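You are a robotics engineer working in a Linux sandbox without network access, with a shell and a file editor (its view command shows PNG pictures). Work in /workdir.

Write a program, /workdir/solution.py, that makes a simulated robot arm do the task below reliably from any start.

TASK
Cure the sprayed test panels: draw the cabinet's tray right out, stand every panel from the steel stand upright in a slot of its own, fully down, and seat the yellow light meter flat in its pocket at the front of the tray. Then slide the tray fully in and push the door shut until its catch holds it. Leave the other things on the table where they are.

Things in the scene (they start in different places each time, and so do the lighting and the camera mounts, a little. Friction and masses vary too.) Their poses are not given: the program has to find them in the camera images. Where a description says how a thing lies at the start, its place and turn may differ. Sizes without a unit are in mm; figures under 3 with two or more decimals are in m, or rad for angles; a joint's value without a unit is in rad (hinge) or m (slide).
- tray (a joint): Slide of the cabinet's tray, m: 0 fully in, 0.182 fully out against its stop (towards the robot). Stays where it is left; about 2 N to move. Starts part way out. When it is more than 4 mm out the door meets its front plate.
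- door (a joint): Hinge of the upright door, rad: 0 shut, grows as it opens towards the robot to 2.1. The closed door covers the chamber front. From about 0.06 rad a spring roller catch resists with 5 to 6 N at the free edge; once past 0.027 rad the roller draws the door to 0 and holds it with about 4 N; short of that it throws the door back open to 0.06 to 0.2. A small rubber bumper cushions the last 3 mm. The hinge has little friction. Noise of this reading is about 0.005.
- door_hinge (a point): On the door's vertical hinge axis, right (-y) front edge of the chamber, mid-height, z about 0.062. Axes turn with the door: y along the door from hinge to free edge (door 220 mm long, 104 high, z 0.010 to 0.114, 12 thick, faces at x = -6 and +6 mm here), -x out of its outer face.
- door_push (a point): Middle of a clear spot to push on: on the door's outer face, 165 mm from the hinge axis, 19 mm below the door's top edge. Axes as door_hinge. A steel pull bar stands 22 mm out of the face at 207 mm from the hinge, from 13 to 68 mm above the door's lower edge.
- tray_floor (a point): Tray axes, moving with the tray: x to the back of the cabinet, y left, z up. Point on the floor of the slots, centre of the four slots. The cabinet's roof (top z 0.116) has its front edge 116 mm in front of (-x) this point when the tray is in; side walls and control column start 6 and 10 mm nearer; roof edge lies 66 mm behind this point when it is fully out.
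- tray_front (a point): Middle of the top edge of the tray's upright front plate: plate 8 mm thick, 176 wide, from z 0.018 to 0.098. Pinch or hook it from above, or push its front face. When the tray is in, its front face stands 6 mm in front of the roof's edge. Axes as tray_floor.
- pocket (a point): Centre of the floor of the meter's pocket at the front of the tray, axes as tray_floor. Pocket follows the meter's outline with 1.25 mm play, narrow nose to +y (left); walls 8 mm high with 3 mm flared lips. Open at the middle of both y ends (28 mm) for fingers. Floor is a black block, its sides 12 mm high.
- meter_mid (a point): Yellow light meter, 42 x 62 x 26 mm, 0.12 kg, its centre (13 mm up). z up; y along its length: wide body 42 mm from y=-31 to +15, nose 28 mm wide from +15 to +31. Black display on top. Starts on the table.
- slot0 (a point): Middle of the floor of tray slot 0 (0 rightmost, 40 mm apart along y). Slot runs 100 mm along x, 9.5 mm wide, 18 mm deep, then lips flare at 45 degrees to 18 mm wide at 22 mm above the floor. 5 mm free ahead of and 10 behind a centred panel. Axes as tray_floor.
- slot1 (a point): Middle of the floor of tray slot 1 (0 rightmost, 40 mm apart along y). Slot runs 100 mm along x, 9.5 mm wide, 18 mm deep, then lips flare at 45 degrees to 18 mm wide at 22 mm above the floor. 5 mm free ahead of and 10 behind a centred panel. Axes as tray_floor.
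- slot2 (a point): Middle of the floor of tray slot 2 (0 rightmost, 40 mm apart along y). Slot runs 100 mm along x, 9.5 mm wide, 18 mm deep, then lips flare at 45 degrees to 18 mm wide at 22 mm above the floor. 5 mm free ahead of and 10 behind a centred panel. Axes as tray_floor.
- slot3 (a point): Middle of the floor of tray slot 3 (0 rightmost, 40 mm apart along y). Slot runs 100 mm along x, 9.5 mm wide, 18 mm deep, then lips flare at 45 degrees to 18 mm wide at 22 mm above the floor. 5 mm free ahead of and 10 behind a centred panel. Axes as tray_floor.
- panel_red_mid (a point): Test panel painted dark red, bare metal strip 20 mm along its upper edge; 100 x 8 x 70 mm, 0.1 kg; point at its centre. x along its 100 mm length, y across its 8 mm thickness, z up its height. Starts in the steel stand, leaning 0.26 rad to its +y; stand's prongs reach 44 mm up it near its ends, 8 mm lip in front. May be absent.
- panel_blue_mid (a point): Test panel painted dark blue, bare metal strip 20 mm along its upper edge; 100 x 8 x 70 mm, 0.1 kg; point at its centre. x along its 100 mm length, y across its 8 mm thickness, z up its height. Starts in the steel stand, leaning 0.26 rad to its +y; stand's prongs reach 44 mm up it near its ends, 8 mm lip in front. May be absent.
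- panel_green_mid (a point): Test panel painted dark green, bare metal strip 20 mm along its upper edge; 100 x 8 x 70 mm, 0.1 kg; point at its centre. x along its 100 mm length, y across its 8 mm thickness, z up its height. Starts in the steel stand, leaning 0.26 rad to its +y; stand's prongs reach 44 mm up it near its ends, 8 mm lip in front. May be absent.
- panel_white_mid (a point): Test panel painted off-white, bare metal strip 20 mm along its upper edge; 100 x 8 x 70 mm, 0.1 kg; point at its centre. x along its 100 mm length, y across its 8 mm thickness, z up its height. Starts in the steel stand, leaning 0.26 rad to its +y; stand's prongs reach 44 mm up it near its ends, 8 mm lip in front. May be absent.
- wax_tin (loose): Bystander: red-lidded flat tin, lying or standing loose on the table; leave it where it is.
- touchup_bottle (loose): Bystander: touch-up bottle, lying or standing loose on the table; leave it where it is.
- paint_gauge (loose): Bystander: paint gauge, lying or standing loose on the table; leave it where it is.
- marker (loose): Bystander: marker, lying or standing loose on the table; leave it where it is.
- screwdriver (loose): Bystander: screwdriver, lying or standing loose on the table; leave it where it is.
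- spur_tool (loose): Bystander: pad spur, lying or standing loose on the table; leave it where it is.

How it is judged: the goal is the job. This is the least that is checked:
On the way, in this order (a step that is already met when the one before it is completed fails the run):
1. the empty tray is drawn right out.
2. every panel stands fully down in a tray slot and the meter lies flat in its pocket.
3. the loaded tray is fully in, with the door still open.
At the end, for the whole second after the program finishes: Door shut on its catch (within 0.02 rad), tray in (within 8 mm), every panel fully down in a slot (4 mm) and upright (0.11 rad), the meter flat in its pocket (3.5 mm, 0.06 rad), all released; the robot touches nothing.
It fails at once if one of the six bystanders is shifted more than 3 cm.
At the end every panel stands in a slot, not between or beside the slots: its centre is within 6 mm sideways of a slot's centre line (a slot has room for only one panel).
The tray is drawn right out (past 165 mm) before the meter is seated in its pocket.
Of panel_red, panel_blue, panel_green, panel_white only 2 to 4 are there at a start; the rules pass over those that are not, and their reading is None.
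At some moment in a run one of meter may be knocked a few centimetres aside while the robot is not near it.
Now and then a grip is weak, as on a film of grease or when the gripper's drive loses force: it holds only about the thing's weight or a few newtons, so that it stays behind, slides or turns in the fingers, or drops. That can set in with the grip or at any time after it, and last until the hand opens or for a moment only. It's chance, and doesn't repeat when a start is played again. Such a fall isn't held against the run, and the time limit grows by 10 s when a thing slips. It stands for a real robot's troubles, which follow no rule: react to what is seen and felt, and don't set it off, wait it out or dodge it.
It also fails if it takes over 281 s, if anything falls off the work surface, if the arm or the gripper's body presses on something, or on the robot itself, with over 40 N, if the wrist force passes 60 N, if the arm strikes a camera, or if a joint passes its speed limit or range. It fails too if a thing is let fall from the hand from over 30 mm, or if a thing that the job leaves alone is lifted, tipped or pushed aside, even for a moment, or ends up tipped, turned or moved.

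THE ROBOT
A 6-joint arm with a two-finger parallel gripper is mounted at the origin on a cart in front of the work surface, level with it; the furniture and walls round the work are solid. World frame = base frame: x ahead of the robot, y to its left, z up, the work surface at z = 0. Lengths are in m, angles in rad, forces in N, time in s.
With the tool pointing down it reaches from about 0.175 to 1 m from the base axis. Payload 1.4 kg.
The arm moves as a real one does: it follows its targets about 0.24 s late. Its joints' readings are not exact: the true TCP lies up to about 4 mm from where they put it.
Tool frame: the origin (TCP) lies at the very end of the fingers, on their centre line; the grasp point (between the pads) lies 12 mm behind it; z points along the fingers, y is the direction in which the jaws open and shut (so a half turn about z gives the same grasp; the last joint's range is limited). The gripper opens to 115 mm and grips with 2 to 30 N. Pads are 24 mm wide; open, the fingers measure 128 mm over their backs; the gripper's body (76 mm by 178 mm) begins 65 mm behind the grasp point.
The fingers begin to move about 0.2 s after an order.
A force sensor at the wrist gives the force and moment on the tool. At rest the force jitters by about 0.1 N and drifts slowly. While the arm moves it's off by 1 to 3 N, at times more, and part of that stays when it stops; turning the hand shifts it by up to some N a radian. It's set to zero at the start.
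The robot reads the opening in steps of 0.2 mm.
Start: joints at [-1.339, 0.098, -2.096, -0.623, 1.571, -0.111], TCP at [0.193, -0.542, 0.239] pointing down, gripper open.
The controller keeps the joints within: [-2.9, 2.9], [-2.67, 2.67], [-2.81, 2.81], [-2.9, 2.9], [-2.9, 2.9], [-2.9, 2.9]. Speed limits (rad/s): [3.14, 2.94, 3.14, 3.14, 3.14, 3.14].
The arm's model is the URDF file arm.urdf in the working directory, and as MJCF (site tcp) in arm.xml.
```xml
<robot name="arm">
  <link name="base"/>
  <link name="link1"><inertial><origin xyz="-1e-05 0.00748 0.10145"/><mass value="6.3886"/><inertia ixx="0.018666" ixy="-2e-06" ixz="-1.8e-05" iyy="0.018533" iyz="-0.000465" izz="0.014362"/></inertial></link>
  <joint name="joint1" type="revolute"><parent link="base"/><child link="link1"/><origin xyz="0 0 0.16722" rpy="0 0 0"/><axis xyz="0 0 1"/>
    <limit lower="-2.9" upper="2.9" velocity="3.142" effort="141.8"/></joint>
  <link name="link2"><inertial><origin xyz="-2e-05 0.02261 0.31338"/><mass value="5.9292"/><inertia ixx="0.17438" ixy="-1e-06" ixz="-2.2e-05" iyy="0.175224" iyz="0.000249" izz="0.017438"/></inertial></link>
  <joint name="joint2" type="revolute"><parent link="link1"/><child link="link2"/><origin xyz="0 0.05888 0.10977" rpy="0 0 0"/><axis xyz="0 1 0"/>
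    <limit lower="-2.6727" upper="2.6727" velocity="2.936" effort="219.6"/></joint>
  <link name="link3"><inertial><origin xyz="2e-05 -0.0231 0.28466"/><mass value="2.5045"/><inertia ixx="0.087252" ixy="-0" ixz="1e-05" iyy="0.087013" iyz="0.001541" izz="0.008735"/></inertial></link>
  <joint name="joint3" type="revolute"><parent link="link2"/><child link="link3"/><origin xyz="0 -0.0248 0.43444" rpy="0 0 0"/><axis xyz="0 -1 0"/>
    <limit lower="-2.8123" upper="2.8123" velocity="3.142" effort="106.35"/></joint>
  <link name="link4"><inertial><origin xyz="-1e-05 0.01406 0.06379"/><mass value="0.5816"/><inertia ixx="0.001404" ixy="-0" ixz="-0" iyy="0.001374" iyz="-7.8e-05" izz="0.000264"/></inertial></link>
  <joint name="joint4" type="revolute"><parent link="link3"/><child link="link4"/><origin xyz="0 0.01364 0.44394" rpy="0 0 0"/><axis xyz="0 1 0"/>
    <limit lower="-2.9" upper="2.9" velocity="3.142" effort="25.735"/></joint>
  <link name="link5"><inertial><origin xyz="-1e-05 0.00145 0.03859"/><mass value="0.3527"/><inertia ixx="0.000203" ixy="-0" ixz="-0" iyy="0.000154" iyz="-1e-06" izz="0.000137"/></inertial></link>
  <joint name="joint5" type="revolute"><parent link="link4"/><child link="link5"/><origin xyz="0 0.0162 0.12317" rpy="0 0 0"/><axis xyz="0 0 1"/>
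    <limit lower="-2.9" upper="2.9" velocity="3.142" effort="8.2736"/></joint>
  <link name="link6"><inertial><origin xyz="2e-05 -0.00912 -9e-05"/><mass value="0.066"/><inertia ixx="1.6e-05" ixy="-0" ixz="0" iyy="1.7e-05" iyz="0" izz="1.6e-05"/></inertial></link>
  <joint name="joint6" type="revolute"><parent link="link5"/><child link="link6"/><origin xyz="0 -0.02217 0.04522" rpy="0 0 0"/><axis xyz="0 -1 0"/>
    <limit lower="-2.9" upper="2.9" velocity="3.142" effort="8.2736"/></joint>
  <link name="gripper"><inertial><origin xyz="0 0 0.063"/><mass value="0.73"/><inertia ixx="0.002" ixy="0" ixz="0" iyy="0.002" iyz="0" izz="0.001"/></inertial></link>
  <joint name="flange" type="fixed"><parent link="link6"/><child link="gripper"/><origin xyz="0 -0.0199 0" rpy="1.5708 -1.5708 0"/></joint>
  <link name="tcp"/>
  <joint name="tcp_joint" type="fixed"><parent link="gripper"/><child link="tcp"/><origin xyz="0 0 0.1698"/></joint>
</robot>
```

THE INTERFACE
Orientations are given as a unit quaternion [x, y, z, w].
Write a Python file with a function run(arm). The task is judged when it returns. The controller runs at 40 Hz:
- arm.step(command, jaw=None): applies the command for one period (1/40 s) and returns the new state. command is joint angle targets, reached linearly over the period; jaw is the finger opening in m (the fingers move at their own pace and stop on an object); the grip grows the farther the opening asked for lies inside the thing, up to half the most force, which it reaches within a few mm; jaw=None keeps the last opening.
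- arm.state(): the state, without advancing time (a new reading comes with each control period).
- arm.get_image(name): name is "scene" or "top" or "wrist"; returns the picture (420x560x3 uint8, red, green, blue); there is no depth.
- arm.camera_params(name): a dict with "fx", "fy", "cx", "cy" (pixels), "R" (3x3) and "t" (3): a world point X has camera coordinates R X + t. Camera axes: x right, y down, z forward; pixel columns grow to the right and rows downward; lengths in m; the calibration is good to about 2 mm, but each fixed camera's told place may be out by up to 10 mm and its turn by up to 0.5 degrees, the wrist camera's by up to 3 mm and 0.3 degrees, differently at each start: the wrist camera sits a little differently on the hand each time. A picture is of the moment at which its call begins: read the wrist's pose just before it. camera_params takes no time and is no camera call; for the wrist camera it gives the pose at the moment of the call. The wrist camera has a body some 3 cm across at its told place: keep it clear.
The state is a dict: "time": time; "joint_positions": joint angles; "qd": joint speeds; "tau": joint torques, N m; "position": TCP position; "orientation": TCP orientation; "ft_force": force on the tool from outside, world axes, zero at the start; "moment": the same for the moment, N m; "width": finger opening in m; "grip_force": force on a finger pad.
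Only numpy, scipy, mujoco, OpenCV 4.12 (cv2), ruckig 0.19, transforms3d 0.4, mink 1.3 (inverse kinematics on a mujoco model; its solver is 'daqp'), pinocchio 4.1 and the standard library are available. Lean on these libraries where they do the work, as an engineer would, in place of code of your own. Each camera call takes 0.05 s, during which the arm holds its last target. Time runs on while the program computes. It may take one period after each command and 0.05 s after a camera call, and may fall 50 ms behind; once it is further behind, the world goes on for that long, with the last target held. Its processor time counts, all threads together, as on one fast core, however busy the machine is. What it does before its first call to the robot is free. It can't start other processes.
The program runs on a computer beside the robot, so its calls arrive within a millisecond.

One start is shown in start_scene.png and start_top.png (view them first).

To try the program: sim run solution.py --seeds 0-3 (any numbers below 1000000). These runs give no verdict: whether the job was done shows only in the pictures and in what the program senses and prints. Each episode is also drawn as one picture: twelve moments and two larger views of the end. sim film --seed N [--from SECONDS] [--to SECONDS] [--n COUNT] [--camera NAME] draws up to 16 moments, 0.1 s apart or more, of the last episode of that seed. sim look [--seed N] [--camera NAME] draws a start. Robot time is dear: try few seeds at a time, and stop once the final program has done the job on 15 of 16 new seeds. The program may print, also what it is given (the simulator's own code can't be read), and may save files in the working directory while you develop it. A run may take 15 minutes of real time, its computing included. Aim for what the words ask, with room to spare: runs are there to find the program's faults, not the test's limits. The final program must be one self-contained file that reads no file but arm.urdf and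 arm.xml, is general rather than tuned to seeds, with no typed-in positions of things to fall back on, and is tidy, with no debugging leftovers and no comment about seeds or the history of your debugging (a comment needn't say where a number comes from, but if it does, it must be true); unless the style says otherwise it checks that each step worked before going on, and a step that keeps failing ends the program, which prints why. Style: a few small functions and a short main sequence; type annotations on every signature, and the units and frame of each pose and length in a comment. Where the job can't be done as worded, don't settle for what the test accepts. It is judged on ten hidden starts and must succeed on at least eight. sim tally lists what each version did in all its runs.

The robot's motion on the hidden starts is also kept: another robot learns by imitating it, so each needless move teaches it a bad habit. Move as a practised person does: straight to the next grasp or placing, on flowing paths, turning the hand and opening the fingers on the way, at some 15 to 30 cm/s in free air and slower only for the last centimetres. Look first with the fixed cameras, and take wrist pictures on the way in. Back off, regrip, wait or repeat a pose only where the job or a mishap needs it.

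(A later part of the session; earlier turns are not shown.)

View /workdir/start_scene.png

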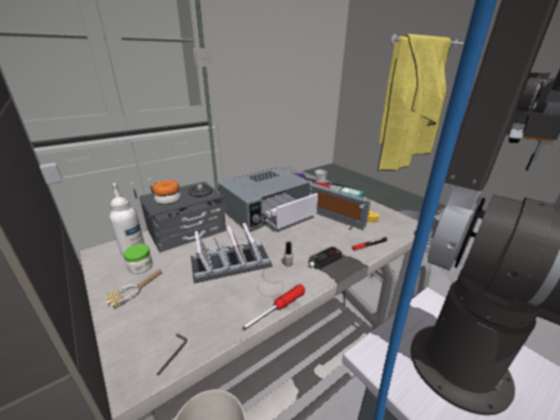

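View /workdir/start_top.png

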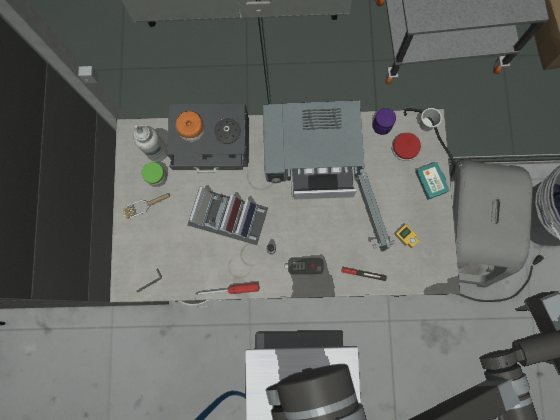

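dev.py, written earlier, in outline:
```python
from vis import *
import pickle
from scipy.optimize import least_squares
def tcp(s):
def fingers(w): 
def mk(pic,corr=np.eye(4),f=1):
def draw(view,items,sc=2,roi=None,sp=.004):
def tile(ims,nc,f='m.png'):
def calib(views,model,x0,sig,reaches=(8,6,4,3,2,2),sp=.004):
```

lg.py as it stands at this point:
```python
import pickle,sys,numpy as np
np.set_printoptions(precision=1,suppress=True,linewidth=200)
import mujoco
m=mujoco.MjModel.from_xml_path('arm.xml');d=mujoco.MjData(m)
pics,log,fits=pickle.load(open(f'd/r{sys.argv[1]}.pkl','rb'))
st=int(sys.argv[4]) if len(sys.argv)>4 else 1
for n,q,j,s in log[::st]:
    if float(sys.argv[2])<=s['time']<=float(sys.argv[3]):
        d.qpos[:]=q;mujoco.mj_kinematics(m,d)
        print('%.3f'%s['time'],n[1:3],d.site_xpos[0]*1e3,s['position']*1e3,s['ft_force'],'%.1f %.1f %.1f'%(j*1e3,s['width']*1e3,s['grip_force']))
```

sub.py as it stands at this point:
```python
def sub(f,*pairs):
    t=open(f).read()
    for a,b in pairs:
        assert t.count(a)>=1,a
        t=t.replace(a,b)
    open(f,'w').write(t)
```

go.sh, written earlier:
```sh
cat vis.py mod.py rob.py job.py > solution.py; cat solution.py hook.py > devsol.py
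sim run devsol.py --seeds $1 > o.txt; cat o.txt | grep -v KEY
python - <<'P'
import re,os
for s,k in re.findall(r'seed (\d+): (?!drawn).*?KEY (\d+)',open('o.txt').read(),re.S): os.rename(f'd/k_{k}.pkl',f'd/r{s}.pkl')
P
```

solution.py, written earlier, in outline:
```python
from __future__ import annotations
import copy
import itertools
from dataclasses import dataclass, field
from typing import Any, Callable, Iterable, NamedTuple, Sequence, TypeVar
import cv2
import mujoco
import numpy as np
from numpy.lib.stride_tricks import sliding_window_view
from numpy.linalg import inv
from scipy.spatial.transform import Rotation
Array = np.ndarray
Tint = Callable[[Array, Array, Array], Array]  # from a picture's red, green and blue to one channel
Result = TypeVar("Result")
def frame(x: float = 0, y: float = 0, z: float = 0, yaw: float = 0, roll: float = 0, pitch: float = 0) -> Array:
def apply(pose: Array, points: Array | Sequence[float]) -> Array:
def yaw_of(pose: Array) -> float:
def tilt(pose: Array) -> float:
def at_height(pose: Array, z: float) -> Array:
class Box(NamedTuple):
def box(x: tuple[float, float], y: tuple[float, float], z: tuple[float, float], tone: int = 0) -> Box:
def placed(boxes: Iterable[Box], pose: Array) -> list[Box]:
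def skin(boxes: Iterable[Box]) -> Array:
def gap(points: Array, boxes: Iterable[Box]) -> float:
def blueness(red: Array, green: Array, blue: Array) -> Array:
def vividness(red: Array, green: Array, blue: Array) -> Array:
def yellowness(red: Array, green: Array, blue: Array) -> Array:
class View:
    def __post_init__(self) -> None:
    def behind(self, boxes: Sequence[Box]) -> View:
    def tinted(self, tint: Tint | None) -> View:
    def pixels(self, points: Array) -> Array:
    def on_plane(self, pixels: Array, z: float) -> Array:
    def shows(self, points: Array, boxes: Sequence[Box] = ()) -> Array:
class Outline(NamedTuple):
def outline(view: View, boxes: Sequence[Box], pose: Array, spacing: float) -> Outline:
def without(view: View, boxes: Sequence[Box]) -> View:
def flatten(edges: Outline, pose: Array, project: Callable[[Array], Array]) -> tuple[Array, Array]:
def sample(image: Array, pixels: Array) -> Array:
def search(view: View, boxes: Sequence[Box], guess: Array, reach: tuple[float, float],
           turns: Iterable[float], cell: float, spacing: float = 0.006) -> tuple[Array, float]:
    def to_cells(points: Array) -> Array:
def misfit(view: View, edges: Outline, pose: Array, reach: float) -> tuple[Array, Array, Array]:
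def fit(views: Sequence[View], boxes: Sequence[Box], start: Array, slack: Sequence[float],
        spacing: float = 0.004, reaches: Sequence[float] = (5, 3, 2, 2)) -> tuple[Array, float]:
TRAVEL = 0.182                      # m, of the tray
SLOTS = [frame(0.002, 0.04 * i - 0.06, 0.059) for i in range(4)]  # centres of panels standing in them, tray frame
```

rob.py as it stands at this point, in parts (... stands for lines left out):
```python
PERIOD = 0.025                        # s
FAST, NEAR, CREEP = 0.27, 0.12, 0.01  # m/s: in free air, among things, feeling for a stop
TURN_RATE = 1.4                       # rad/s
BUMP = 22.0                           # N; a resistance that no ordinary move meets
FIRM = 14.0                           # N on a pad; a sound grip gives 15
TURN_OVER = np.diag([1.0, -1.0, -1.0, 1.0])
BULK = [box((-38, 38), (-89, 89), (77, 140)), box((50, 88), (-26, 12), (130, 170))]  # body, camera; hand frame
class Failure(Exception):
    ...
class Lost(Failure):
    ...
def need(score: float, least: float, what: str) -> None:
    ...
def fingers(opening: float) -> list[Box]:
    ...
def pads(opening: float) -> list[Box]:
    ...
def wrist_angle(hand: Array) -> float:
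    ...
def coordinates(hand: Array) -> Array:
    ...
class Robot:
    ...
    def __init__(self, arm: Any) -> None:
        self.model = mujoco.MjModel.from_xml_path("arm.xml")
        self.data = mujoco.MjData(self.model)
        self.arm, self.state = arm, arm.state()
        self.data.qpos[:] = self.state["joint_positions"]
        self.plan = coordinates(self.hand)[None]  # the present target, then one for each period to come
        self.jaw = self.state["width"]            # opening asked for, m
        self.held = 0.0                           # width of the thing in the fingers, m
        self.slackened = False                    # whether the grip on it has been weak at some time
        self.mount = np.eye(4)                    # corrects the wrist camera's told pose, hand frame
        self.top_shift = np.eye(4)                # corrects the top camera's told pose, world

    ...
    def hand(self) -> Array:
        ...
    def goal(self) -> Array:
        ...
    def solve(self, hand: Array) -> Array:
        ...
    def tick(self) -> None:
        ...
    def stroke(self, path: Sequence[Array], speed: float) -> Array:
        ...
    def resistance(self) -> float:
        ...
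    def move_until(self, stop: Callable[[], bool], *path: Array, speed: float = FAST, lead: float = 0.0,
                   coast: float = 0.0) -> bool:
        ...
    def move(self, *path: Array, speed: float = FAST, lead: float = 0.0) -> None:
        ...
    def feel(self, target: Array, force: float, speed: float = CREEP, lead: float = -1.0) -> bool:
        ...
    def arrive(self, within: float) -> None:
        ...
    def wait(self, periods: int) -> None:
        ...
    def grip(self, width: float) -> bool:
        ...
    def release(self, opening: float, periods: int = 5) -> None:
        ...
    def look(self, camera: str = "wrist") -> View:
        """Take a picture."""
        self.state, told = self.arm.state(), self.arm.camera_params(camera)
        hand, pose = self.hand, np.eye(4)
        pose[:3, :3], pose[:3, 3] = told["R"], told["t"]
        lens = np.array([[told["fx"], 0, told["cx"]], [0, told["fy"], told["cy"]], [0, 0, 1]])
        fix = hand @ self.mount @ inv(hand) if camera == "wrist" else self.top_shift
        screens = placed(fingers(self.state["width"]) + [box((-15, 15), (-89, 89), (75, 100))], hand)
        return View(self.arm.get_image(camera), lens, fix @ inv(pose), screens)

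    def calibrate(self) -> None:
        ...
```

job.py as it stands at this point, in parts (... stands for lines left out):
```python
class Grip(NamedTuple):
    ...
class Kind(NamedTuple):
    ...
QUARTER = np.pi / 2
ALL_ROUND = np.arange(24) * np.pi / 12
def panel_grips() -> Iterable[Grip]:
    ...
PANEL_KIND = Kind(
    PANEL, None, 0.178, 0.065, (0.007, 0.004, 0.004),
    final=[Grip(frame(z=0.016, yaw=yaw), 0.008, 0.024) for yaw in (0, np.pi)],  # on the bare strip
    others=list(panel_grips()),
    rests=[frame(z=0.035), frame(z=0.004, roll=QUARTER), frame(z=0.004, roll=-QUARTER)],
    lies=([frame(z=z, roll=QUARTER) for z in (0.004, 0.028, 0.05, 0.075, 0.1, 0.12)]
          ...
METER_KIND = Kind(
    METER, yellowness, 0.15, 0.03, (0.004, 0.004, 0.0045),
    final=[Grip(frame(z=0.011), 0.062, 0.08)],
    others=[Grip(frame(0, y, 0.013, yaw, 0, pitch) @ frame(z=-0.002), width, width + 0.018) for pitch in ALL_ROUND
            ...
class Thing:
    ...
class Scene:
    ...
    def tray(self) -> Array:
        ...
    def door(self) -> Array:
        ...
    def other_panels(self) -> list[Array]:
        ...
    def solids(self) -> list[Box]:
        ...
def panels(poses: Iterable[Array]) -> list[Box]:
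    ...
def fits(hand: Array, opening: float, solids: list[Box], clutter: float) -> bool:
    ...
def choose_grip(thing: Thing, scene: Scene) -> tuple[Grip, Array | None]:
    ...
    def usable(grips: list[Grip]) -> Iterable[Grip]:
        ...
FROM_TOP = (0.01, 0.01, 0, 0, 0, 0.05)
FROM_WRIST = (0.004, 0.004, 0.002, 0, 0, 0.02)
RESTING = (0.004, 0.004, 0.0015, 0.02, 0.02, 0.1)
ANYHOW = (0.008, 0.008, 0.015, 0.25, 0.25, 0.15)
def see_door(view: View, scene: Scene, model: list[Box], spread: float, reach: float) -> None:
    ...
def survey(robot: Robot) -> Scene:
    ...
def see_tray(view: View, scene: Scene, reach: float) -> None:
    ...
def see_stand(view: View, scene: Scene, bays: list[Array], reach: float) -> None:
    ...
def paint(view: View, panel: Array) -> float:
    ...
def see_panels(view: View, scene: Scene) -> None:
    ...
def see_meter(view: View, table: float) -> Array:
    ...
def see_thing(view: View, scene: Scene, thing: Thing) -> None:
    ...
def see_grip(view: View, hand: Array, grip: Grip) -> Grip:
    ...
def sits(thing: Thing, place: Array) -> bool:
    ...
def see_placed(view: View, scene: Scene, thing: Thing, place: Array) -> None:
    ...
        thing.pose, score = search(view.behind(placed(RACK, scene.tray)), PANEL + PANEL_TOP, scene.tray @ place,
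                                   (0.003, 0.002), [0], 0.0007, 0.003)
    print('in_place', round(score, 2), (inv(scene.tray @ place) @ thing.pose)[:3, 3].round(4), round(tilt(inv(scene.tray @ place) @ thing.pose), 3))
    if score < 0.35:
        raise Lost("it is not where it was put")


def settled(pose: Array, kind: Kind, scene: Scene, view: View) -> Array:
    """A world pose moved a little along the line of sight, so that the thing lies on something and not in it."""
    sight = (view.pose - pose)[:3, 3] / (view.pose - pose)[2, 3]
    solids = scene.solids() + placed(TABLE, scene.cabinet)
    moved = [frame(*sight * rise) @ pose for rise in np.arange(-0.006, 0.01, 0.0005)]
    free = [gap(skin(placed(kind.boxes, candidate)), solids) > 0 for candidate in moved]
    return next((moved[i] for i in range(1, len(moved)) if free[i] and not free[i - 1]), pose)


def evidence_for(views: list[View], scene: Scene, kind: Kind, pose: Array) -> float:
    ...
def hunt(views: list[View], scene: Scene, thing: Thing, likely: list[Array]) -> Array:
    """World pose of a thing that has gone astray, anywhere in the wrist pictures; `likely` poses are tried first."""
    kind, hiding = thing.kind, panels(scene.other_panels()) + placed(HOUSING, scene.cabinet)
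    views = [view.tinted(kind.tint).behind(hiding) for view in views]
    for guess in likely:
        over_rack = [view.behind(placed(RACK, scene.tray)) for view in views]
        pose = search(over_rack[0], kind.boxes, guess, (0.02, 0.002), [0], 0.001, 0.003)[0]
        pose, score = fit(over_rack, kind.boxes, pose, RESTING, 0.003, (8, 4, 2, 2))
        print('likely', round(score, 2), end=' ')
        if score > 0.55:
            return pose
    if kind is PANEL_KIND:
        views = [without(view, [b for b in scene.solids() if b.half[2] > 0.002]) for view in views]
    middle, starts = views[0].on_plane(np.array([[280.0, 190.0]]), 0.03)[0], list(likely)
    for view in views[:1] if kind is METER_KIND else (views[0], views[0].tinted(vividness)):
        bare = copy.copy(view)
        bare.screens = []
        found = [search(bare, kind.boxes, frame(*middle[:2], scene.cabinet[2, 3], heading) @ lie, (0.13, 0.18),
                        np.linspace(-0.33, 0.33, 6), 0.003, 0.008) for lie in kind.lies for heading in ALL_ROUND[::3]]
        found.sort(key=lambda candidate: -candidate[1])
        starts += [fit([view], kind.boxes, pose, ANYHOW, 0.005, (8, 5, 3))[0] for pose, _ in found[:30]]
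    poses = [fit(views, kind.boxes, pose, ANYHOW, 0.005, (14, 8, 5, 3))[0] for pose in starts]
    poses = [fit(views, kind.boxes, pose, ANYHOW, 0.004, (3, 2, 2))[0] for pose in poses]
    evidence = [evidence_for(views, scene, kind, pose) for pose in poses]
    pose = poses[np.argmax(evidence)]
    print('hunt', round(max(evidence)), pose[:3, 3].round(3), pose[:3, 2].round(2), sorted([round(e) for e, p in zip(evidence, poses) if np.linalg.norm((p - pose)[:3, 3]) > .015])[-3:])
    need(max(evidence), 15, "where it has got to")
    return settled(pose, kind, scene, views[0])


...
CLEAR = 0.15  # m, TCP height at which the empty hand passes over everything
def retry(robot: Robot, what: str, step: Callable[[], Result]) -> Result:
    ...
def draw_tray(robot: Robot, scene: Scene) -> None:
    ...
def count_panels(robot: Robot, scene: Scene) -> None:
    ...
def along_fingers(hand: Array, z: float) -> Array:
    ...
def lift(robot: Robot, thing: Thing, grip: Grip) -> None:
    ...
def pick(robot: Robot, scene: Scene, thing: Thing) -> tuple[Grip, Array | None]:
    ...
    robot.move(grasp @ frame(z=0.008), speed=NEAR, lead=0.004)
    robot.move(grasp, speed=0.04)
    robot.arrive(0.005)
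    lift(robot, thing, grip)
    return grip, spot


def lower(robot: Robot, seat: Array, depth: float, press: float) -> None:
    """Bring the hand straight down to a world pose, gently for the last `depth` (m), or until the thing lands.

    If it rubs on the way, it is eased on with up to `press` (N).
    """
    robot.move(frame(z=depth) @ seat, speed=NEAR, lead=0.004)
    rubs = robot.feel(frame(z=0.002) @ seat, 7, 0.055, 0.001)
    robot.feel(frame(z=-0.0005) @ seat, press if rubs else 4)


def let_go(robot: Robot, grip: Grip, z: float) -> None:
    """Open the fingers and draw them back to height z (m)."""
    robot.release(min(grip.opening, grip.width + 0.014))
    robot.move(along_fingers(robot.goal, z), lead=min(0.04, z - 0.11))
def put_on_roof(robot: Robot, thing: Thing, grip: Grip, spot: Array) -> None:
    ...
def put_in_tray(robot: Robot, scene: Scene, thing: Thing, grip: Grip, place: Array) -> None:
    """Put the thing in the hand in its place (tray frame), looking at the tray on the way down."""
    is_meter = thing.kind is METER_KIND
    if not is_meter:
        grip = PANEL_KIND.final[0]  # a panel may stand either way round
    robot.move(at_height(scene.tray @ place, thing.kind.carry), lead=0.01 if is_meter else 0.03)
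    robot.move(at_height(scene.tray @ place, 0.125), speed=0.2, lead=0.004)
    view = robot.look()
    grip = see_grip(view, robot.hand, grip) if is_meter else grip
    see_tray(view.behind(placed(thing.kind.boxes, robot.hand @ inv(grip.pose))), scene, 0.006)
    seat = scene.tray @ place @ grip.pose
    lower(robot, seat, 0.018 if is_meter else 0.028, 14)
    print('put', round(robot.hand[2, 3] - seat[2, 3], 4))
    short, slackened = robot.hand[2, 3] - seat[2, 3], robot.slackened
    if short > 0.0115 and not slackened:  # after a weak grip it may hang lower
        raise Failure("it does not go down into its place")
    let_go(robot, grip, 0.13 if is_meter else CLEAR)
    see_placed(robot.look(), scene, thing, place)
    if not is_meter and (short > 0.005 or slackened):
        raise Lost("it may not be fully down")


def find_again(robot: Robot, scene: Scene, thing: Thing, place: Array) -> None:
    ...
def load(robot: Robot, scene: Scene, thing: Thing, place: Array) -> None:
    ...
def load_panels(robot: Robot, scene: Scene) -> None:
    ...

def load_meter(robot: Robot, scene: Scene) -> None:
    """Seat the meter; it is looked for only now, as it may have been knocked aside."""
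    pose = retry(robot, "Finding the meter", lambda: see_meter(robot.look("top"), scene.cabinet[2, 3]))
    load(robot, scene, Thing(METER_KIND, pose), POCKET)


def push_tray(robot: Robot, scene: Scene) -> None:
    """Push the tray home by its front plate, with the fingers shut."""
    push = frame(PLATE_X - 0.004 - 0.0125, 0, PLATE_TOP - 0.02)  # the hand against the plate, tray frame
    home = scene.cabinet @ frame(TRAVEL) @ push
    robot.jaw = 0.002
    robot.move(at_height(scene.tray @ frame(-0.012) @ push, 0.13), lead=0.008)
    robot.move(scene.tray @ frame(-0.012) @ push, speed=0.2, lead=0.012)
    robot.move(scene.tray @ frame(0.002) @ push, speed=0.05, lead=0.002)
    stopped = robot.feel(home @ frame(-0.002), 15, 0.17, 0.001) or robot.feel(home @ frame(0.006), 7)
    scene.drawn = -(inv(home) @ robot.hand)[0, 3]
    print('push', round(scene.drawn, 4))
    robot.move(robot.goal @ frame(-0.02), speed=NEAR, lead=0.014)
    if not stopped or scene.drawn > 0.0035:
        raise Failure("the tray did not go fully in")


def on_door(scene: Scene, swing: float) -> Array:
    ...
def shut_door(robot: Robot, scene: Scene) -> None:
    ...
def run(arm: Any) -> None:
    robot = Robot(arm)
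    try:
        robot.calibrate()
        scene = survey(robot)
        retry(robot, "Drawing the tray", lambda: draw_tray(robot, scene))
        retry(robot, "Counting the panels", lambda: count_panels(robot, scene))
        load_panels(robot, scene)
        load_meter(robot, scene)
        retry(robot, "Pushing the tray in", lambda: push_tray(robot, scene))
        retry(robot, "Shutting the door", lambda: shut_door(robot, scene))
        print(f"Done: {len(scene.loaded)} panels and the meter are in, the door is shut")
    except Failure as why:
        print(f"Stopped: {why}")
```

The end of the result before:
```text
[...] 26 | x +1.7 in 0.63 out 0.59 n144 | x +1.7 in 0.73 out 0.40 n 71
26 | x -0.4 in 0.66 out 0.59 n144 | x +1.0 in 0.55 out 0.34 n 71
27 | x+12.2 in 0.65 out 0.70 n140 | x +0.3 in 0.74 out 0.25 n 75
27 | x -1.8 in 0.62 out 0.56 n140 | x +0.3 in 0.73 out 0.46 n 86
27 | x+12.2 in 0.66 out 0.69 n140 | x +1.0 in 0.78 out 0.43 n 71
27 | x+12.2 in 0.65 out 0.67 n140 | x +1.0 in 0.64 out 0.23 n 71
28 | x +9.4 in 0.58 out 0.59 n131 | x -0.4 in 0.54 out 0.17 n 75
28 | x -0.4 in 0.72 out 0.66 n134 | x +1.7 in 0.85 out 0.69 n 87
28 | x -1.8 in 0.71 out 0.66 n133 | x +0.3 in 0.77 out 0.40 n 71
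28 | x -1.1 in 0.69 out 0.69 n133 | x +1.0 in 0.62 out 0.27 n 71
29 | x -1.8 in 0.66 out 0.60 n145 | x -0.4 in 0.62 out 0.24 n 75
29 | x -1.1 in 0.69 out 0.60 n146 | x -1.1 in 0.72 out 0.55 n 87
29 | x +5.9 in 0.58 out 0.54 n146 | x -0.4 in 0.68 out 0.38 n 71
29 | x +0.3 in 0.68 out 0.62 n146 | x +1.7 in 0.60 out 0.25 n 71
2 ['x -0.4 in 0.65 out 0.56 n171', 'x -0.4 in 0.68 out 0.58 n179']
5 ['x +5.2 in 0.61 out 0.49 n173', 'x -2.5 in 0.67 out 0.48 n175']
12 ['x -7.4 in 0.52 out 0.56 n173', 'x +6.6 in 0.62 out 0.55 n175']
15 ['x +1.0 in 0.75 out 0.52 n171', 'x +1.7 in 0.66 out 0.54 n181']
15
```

```bash
cd /workdir; python - <<'P'
from solution import *
import pickle
from dev import draw,tile,tcp
pics,log,fits=pickle.load(open('d/r28.pkl','rb'));I=[]
for i,nm,c,l,po,sc,bx,a,r in fits:
    if c in('see_grip','see_thing','see_placed') and nm=='fit':
        print(i,pics[i][3]['time'],c,coordinates(frame(.5)@r[0]).round(4),r[1]);I.append(draw(View(pics[i][2],l,po,[Box(*b) for b in sc]),[(METER,r[0])],1.2,sp=.002))
tile(I,3)
P
python lg.py 28 49 56 3 | tail -75
```

View /workdir/m.png

```text
17 41.8917 see_thing [ 0.9757 -0.3711 -0.0016 -0.2146  0.0018  0.0003] 0.7400662876872299
18 48.6417 see_thing [ 1.2047 -0.0981  0.1146  0.0452 -0.0004 -0.0084] 0.7882509770982773
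19 51.6417 see_grip [ 0.5008  0.     -0.0156  0.      0.     -0.0273] 0.7431058026106016
19 51.6417 see_grip [ 0.5005  0.     -0.0154  0.      0.      0.    ] 0.7000354042141769
20 53.4167 see_placed [ 0.9979 -0.1076  0.0335  0.0504  0.0043 -0.013 ] 0.7489752832781549
50.342 ['move_until', 'move'] [704.2 -98.1 163.4] [702.4 -97.7 130.3] [-0.6 -0.6 -2.8] 0.0 61.9 15.0
50.417 ['move_until', 'move'] [702.5 -98.2 171.7] [702.6 -97.8 139.4] [-0.5 -0.6 -1.3] 0.0 61.9 15.0
50.492 ['move_until', 'move'] [696.4 -98.4 174.2] [703.7 -98.1 151.7] [-0.7 -0.7 -2.3] 0.0 61.9 15.0
50.567 ['move_until', 'move'] [684.4 -98.9 173.1] [703.8 -98.5 163. ] [-0.3 -0.1 -1.4] 0.0 61.9 15.0
50.642 ['move_until', 'move'] [667.2 -99.7 171. ] [700.6 -98.9 170.2] [ 1.2 -0.6 -0.2] 0.0 61.9 14.4
50.717 ['move_until', 'move'] [ 647.7 -100.5  168.6] [691.7 -99.2 171.9] [ 0.8  0.2 -0.5] 0.0 61.9 13.1
50.792 ['move_until', 'move'] [ 627.7 -101.3  166.1] [678.3 -99.5 170.7] [ 0.7 -0.3 -1.9] 0.0 61.9 13.1
50.867 ['move_until', 'move'] [ 607.7 -102.2  163.6] [ 662.3 -100.1  169. ] [-0.  -0.5 -1.1] 0.0 61.9 15.0
50.942 ['move_until', 'move'] [ 587.8 -103.   161.1] [ 644.7 -100.9  167.5] [ 0.2 -0.9  0.3] 0.0 61.9 15.0
51.017 ['move_until', 'move'] [ 567.8 -103.8  158.7] [ 626.2 -101.8  165.8] [ 0.9 -0.8 -1.4] 0.0 61.9 15.0
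51.092 ['move_until', 'move'] [ 547.9 -104.7  156.2] [ 607.  -102.6  163.8] [ 0.9  0.4 -1.3] 0.0 61.9 15.0
51.167 ['move_until', 'move'] [ 528.8 -105.5  153.8] [ 587.5 -103.5  161.6] [ 1.  -0.6 -0.7] 0.0 61.9 15.0
51.242 ['move_until', 'move'] [ 513.1 -106.1  151.9] [ 567.9 -104.4  159.2] [ 0.1 -0.5 -2.3] 0.0 61.9 15.0
51.317 ['move_until', 'move'] [ 503.1 -106.5  150.6] [ 548.8 -105.1  156.9] [-0.3  0.3 -0.3] 0.0 61.9 15.0
51.392 ['move_until', 'move'] [ 498.9 -106.7  149.2] [ 531.7 -105.6  154.8] [-0.6  0.6 -1. ] 0.0 61.9 15.0
51.467 ['move_until', 'move'] [ 498.  -106.8  145.1] [ 518.4 -105.9  153.1] [-0.5  0.  -1.1] 0.0 61.9 15.0
51.542 ['move_until', 'move'] [ 498.  -106.8  137.5] [ 509.6 -106.2  151.5] [-0.9  0.3 -1. ] 0.0 61.9 15.0
51.617 ['move_until', 'move'] [ 498.  -106.8  129.9] [ 505.2 -106.7  148.9] [-0.6 -0.1 -0.5] 0.0 61.9 15.0
51.742 ['move_until', 'move'] [ 498.  -106.8  125.7] [ 502.  -107.1  140.1] [ 0.1  0.5 -1.1] 0.0 61.9 15.0
51.817 ['move_until', 'move'] [ 497.9 -106.8  122.4] [ 500.1 -106.8  133.6] [ 0.6 -1.  -1.9] 0.0 61.9 15.0
51.892 ['move_until', 'move'] [ 497.8 -106.9  115.9] [ 499.  -106.7  128.8] [ 0.  -0.3 -1.7] 0.0 61.9 15.0
51.967 ['move_until', 'move'] [ 497.7 -107.   107.1] [ 498.8 -106.8  125. ] [-0.7 -0.1 -1. ] 0.0 61.9 15.0
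52.042 ['move_until', 'move'] [ 497.6 -107.1   98.2] [ 499.1 -107.   120.6] [ 0.1 -0.4 -0.8] 0.0 61.9 15.0
52.117 ['move_until', 'move'] [ 497.4 -107.2   89.3] [ 499.  -107.2  114.2] [-0.6 -0.4 -0.8] 0.0 61.9 15.0
52.192 ['move_until', 'move'] [ 497.3 -107.4   80.4] [ 498.5 -107.2  106.1] [-0.3 -0.5 -1. ] 0.0 61.9 15.0
52.267 ['move_until', 'move'] [ 497.2 -107.5   72.8] [ 498.1 -107.2   97.4] [ 0.9  0.4 -0.8] 0.0 61.9 15.0
52.342 ['move_until', 'feel'] [ 497.1 -107.5   68.8] [ 497.8 -107.3   88.7] [-0.  -0.2 -1.1] 0.0 61.9 15.0
52.417 ['move_until', 'feel'] [ 497.1 -107.5   66.2] [ 497.3 -107.3   80.7] [-0.2 -0.3 -1.3] 0.0 61.9 15.0
52.492 ['move_until', 'feel'] [ 497.1 -107.5   62.4] [ 496.9 -107.3   74.5] [ 0.1 -0.7 -1.9] 0.0 61.9 15.0
52.567 ['move_until', 'feel'] [ 497.1 -107.5   58.4] [ 497.  -107.4   70.2] [-0.1 -0.5 -1.3] 0.0 61.9 15.0
52.642 ['move_until', 'feel'] [ 497.1 -107.5   54.6] [ 497.4 -107.6   66.8] [-0.4 -0.3 -0.8] 0.0 61.9 15.0
52.717 ['move_until', 'feel'] [ 497.1 -107.5   52.6] [ 497.7 -107.7   63.2] [-0.5 -0.6 -1. ] 0.0 61.9 15.0
52.792 ['move_until', 'feel'] [ 497.1 -107.5   52.1] [ 497.5 -107.6   59.5] [ 0.2 -0.4 -1.4] 0.0 61.9 15.0
52.867 ['move_until', 'feel'] [ 497.1 -107.5   51.4] [ 497.3 -107.6   56.4] [-4.4  1.3  8.5] 0.0 61.9 15.0
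52.942 ['wait', 'release'] [ 497.3 -107.6   56.4] [ 497.3 -107.6   54.6] [-0.   0.  -1.9] 76.0 61.9 15.0
53.017 ['move_until', 'move'] [ 497.3 -107.6   56.5] [ 496.9 -107.5   53.9] [-0.  -0.3 -1.3] 76.0 61.9 15.0
53.092 ['move_until', 'move'] [ 497.3 -107.6   57.3] [ 497.  -107.5   54.4] [-0.4 -1.   0.1] 76.0 63.0 0.0
53.167 ['move_until', 'move'] [ 497.3 -107.6   61.6] [ 497.3 -107.6   55.5] [-0.2 -0.5  0.2] 76.0 71.4 0.0
53.242 ['move_until', 'move'] [ 497.3 -107.6   71.6] [ 497.2 -107.6   56.8] [-0.1 -0.1 -0.4] 76.0 75.0 0.0
53.317 ['move_until', 'move'] [ 497.3 -107.6   87.3] [ 496.8 -107.5   59.7] [-0.5 -0.1 -0.8] 76.0 75.8 0.0
53.392 ['move_until', 'move'] [ 497.3 -107.6  104.8] [ 496.3 -107.3   65.9] [ 0.1 -0.7 -0.8] 76.0 75.9 0.0
53.517 ['move_until', 'move'] [ 497.2 -107.6  118.9] [ 496.5 -107.3   85. ] [-0.2 -0.6  0.2] 2.0 75.9 0.0
53.592 ['move_until', 'move'] [ 495.6 -107.7  126.8] [ 497.6 -107.7   97.8] [0.1 0.4 1. ] 2.0 75.9 0.0
53.667 ['move_until', 'move'] [ 489.8 -108.   129.6] [ 497.7 -107.9  108.8] [-0.4  0.3  1.3] 2.0 75.9 0.0
53.742 ['move_until', 'move'] [ 478.1 -108.5  130. ] [ 496.8 -108.1  118. ] [-0.1 -0.2 -0.1] 2.0 69.5 0.0
53.817 ['move_until', 'move'] [ 462.3 -109.3  130. ] [ 493.6 -108.7  124.7] [ 0.6 -0.6  0.5] 2.0 58.7 0.0
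53.892 ['move_until', 'move'] [ 447.4 -110.1  130. ] [ 485.9 -109.2  128.3] [0.3 0.6 0.7] 2.0 47.0 0.0
53.967 ['move_until', 'move'] [ 437.7 -110.5  130. ] [ 474.3 -109.6  129.7] [0.9 0.3 0.1] 2.0 35.1 0.0
54.042 ['move_until', 'move'] [ 433.6 -110.7  129. ] [ 461.6 -109.9  130.3] [ 0.  -0.   0.6] 2.0 23.2 0.0
54.117 ['move_until', 'move'] [ 432.7 -110.8  124.3] [ 450.6 -110.   130.5] [-0.6 -0.8  0.5] 2.0 11.3 0.0
54.192 ['move_until', 'move'] [ 432.7 -110.8  114.5] [ 443.6 -110.5  130.2] [-0.6  0.1  0.3] 2.0 4.0 0.0
54.267 ['move_until', 'move'] [ 432.7 -110.8  101.2] [ 440.1 -111.1  127.8] [ 0.1 -0.2  0.7] 2.0 2.4 0.0
54.342 ['move_until', 'move'] [ 432.7 -110.8   88.7] [ 438.4 -111.5  121.9] [ 0.  -0.6  1.5] 2.0 2.0 0.0
54.417 ['move_until', 'move'] [ 433.2 -110.8   80.6] [ 437.  -111.6  112.3] [ 0.2 -0.3  1.4] 2.0 2.0 0.0
54.492 ['move_until', 'move'] [ 435.6 -110.6   77.4] [ 435.5 -111.4  101. ] [ 0.5  0.1 -1.2] 2.0 2.0 0.0
54.567 ['move_until', 'move'] [ 439.1 -110.5   77. ] [ 434.4 -111.    91. ] [-0.8 -0.3 -0.3] 2.0 2.0 0.0
54.642 ['move_until', 'move'] [ 442.6 -110.3   77. ] [ 434.4 -110.9   83.8] [ 0.1  0.  -0.2] 2.0 2.0 0.0
54.717 ['move_until', 'feel'] [ 445.6 -110.1   77. ] [ 436.  -110.7   80. ] [-0.6 -0.3 -0. ] 2.0 2.0 0.0
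54.792 ['move_until', 'feel'] [ 448. -110.   77.] [ 439.4 -110.8   79. ] [ 0.  -0.5  0.1] 2.0 2.0 0.0
54.867 ['move_until', 'feel'] [ 453.4 -109.7   77. ] [ 443.  -110.9   79. ] [-0.3 -0.3  0.1] 2.0 2.0 0.0
54.942 ['move_until', 'feel'] [ 463.8 -109.2   77. ] [ 446.2 -110.7   78.8] [-4.7 -0.1  1.7] 2.0 2.0 2.0
55.017 ['move_until', 'feel'] [ 476.3 -108.6   77. ] [ 450.8 -110.4   78.6] [-3.8 -0.5  0.9] 2.0 2.0 1.4
55.092 ['move_until', 'feel'] [ 489.  -107.9   77. ] [ 457.9 -109.9   78.2] [-3.9 -0.2  2.2] 2.0 2.0 1.5
55.167 ['move_until', 'feel'] [ 501.6 -107.3   77. ] [ 467.9 -109.4   78.1] [-2.8 -0.1  2.2] 2.0 2.0 1.4
55.242 ['move_until', 'feel'] [ 514.3 -106.7   77. ] [ 479.2 -108.9   77.9] [-3.1  0.4  2. ] 2.0 2.0 1.3
55.317 ['move_until', 'feel'] [ 527. -106.   77.] [ 490.9 -108.4   77.8] [-2.9  0.3  2.4] 2.0 2.0 1.3
55.392 ['move_until', 'feel'] [ 539.7 -105.4   77. ] [ 503.1 -107.8   77.7] [-2.8  1.   2.6] 2.0 2.0 1.3
55.467 ['move_until', 'feel'] [ 552.4 -104.8   77. ] [ 515.5 -107.2   77.7] [-3.   0.6  1.6] 2.0 2.0 1.3
55.542 ['move_until', 'feel'] [ 565.1 -104.1   77. ] [ 528.  -106.6   77.7] [-2.2 -0.9  2.4] 2.0 2.0 1.3
55.617 ['move_until', 'feel'] [ 577.7 -103.5   77. ] [ 540.6 -105.9   77.7] [-2.4 -0.2  2.6] 2.0 2.0 1.3
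55.692 ['move_until', 'feel'] [ 590.4 -102.8   77. ] [ 553.2 -105.3   77.7] [-2.8 -1.1  2.4] 2.0 2.0 1.3
55.767 ['move_until', 'feel'] [ 603.1 -102.2   77. ] [ 565.9 -104.7   77.7] [-2.9 -0.7  2.5] 2.0 2.0 1.3
55.842 ['move_until', 'feel'] [ 614.5 -101.6   77. ] [ 578.5 -104.    77.7] [-3.1 -1.   1.8] 2.0 2.0 1.3
55.917 ['move_until', 'feel'] [ 621.7 -101.3   77. ] [ 591.  -103.4   77.7] [-2.8 -0.8  1.8] 2.0 2.0 1.1
55.992 ['move_until', 'feel'] [ 624.1 -101.1   77. ] [ 602.7 -102.8   77.7] [-2.1 -1.   0.6] 2.0 2.0 0.9
```

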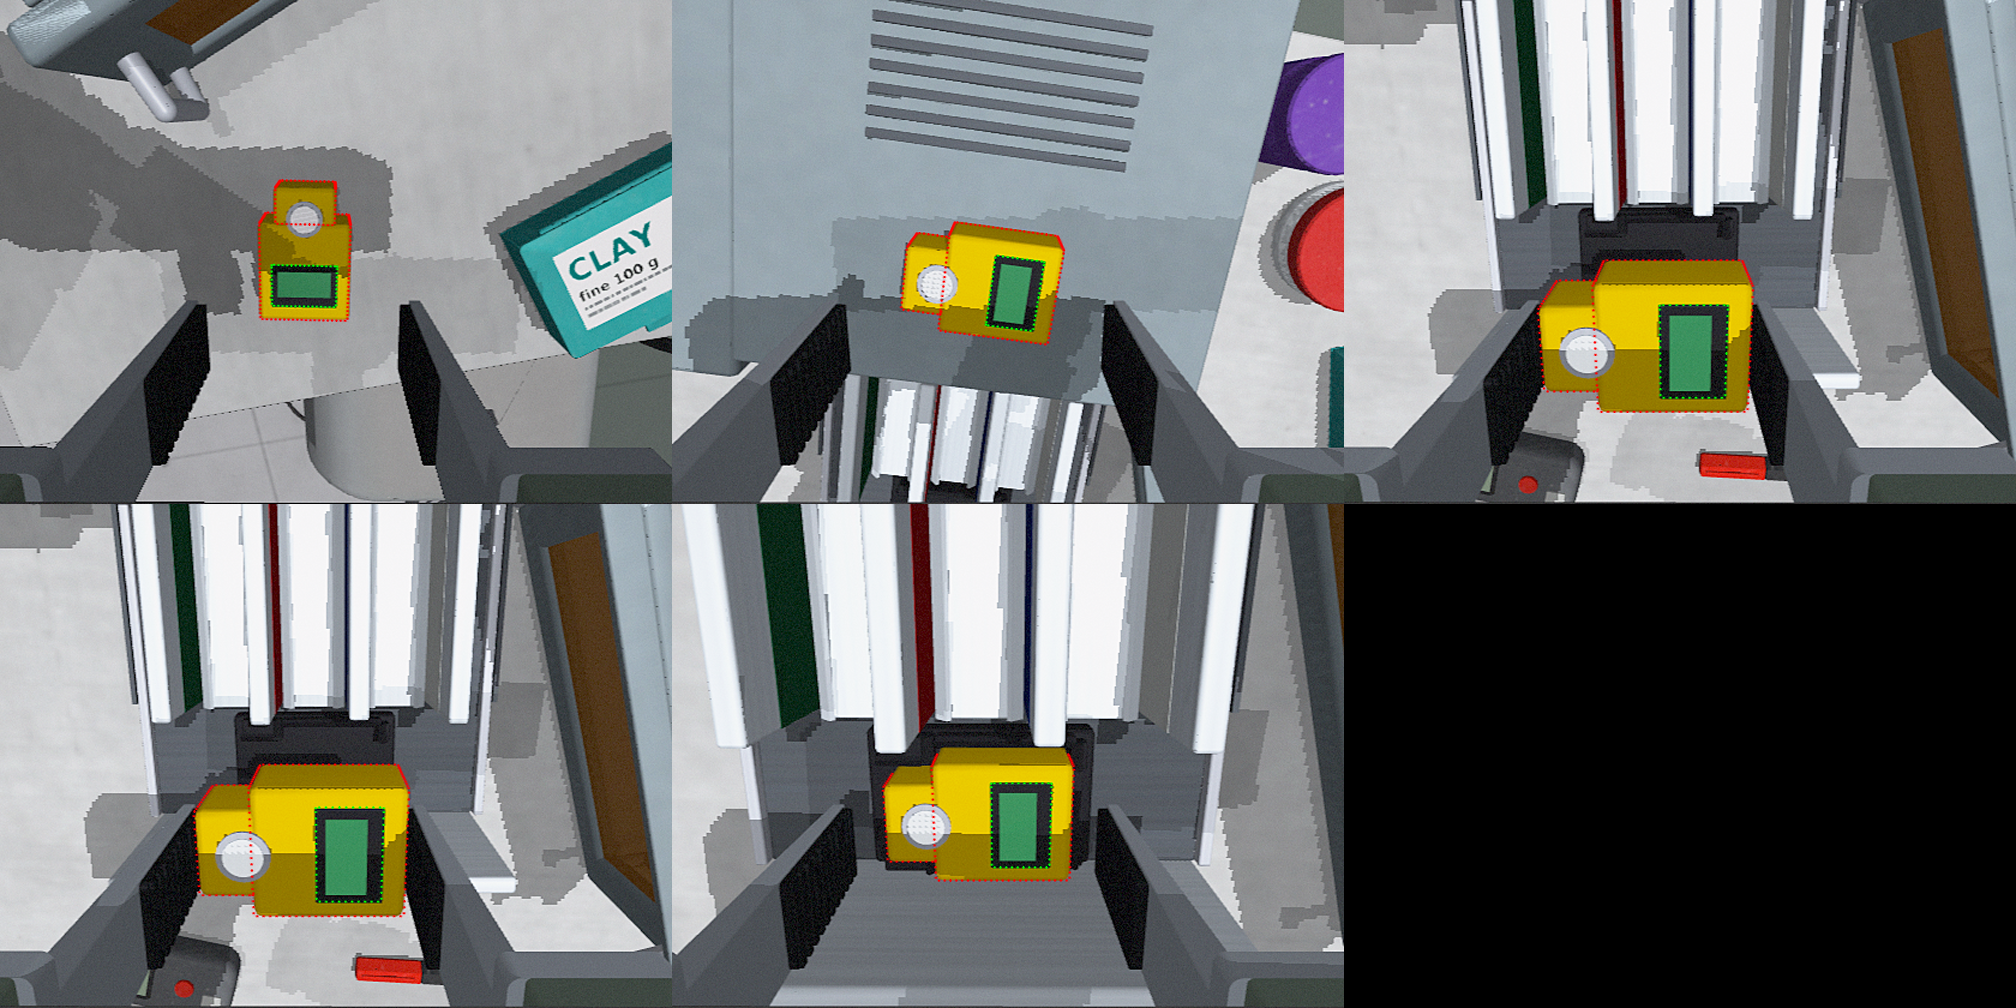

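```bash
cd /workdir; python - <<'P'
from sub import sub
sub('rob.py',('''        return View(self.arm.get_image(camera), lens, fix @ inv(pose), screens)
''','''        self.view = View(self.arm.get_image(camera), lens, fix @ inv(pose), screens)
        return self.view
'''),("        self.mount = np.eye(4) ","        self.view: View | None = None             # the last picture\n        self.mount = np.eye(4) "))
sub('job.py',
('''def lower(robot: Robot, seat: Array, depth: float, press: float) -> None:
    """Bring the hand straight down to a world pose, gently for the last `depth` (m), or until the thing lands.

    If it rubs on the way, it is eased on with up to `press` (N).
    """
    robot.move(frame(z=depth) @ seat, speed=NEAR, lead=0.004)
    rubs = robot.feel(frame(z=0.002) @ seat, 7, 0.055, 0.001)
    robot.feel(frame(z=-0.0005) @ seat, press if rubs else 4)
''','''def lower(robot: Robot, seat: Array, depth: float) -> None:
    """Bring the hand straight down to a world pose, gently for the last `depth` (m), or until the thing lands."""
    robot.move(frame(z=depth) @ seat, speed=NEAR, lead=0.004)
    if not robot.feel(frame(z=0.002) @ seat, 7, 0.055, 0.001):
        robot.feel(frame(z=-0.0005) @ seat, 4)
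'''),("0.008, 4)","0.008)"),("0.018 if is_meter else 0.028, 14)","0.018 if is_meter else 0.028)"),
('''    print('put', round(robot.hand[2, 3] - seat[2, 3], 4))
    short, slackened = robot.hand[2, 3] - seat[2, 3], robot.slackened
    if short > 0.0115 and not slackened:  # after a weak grip it may hang lower
''','''    print('put', round(robot.hand[2, 3] - seat[2, 3], 4))
    if robot.hand[2, 3] > seat[2, 3] + 0.004:  # it has brushed a lip or landed on a corner: ease it on
        robot.feel(seat, 14, 0.015, 0.0)
        print('eased', round(robot.hand[2, 3] - seat[2, 3], 4))
    if robot.hand[2, 3] > seat[2, 3] + 0.0115 and not robot.slackened:  # after a weak grip it may hang lower
'''),
('''    if not is_meter and (short > 0.005 or slackened):
        raise Lost("it may not be fully down")
''',''),("if score > 0.55:","if score > 0.5:"),
('''def settled(''','''def see_along_slot(view: View, scene: Scene, slot: Array) -> Array:
    """World pose of the panel in a slot (tray frame), by its near end in a wrist picture from over the pocket."""
    view, middle = view.behind(placed(RACK, scene.tray) + panels(scene.other_panels())), scene.tray @ slot
    edges = outline(view, PANEL + PANEL_TOP, middle, 0.001)
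    end = Outline(*(part[edges.points[:, 0] < -0.0499] for part in edges))
    if len(end.tone) < 30:
        return middle
    shifts = np.arange(-0.02, 0.021, 0.001)
    scores = np.array([misfit(view, end, middle @ frame(x), 0.5)[1].mean() for x in shifts])
    print('along', round(shifts[scores.argmax()], 3), round(scores[abs(shifts) < .007].max(), 2), round(scores[abs(shifts) > .007].max(), 2))
    return middle @ frame(shifts[np.argmax(scores + 0.12 * (abs(shifts) < 0.0065))])  # a close call counts as seated


def settled('''),
('''def push_tray(''','''def check_panels(robot: Robot, scene: Scene) -> None:
    """See in the last picture of the meter that no panel rides up on its slot's end, and seat any that does."""
    view = robot.view
    for _ in range(len(scene.loaded)):
        slot = scene.loaded.pop(0)
        panel = Thing(PANEL_KIND, see_along_slot(view, scene, slot))
        if not sits(panel, scene.tray @ slot):
            print("A panel is out of place along its slot: seating it again")
            load(robot, scene, panel, slot)
        scene.loaded.append(slot)


def push_tray('''),
('''        load_meter(robot, scene)
''','''        load_meter(robot, scene)
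        check_panels(robot, scene)
'''))
P
bash go.sh 25,30-32 | sed 's/np.float64//g'
```

```text
seed 25: ran (40.73 s, 0.1 s of it while the program computed)
  peaks (forces smoothed over 0.04 s; joint_speed as a share of its limit): {'wrist_N': 23.21, 'joint_speed': 0.32}
  printed:
    see_door 0.25 1.71
    bays [((142.1), [0, 3]), ((129.8), [0, 1, 3]), ((101.7), [0, 2, 3])]
    put 0.0
    in_place 0.57 [-0.0021 -0.      0.    ] 0.0
    put -0.0
    in_place 0.69 [-0.0007 -0.0007  0.    ] 0.0
    see_thing 0.78 [-0.0044 -0.0014 -0.    ]
    see_grip 0.76 [-0.0001  0.     -0.0103] 0.015
    put 0.0066
    eased 0.0028
    in_place 0.75 [ 0.0007  0.0005 -0.0011] 0.036
    along 0.001 0.84 0.39
    along 0.002 0.72 0.23
    push 0.0008
    see_door 0.69 0.01
    Done: 2 panels and the meter are in, the door is shut
seed 30: ran (48.36 s, 0.06 s of it while the program computed)
  peaks (forces smoothed over 0.04 s; joint_speed as a share of its limit): {'wrist_N': 26.92, 'joint_speed': 0.33}
  printed:
    see_door 0.27 1.8
    bays [((419.8), [0, 1, 3]), ((365.9), [0, 1, 2, 3]), ((342.2), [0, 1])]
    put -0.0
    in_place 0.73 [-0.0035 -0.0007  0.    ] 0.0
    put -0.0
    in_place 0.72 [-0.0014 -0.0007  0.    ] 0.0
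    put 0.0004
    in_place 0.69 [-0.0007 -0.0007  0.    ] 0.0
    see_thing 0.75 [-0.0046 -0.0021 -0.0002]
    see_grip 0.75 [ 0.0001  0.     -0.0087] 0.012
    put 0.0001
    in_place 0.64 [0.0016 0.0003 0.0019] 0.062
    along 0.004 0.69 0.66
    along 0.0 0.78 0.43
    along 0.001 0.61 0.18
    push -0.0002
    see_door 0.68 0.01
    Done: 3 panels and the meter are in, the door is shut
seed 31: ran (12.47 s, 0.19 s of it while the program computed)
  peaks (forces smoothed over 0.04 s; joint_speed as a share of its limit): {'wrist_N': 35.32, 'joint_speed': 0.22}
  printed:
    see_door 0.27 1.99
    Drawing the tray, try 1: the tray did not come out to its stop
    Drawing the tray, try 2: the tray did not come out to its stop
    Drawing the tray, try 3: the tray did not come out to its stop
    Stopped: Drawing the tray keeps failing
seed 32: ran (69.49 s, 0.24 s of it while the program computed)
  peaks (forces smoothed over 0.04 s; joint_speed as a share of its limit): {'wrist_N': 29.33, 'joint_speed': 0.47}
  printed:
    see_door 0.25 1.92
    bays [((249.1), [0, 1, 2, 3]), ((246.1), [1, 2, 3]), ((203.3), [0, 2, 3])]
    put -0.0
    in_place 0.54 [ 0.     -0.0007  0.    ] 0.0
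    put -0.0
    in_place 0.67 [-0.0035 -0.0007  0.    ] 0.0
    put -0.0
    in_place 0.73 [-0.0007 -0.0007  0.    ] 0.0
    put -0.0
    in_place 0.63 [-0.0007 -0.0007  0.    ] 0.0
    see_thing 0.75 [-0.0018 -0.0032 -0.0007]
    Weak grip: gripping again
    see_thing 0.79 [0.0002 0.0016 0.0012]
    see_grip 0.72 [ 0.0007  0.     -0.0099] 0.002
    put -0.0001
    in_place 0.65 [0.0002 0.     0.002 ] 0.017
    along 0.002 0.4 0.18
    along 0.002 0.71 0.65
    along 0.001 0.77 0.51
    along 0.002 0.56 0.22
    push -0.0003
    see_door 0.66 0.01
    Done: 4 panels and the meter are in, the door is shut
seed 25 drawn, picture: /workdir/pics/film_72_25.png
seed 30 drawn, picture: /workdir/pics/film_72_30.png
seed 31 drawn, picture: /workdir/pics/film_72_31.png
seed 32 drawn, picture: /workdir/pics/film_72_32.png
4 run
```

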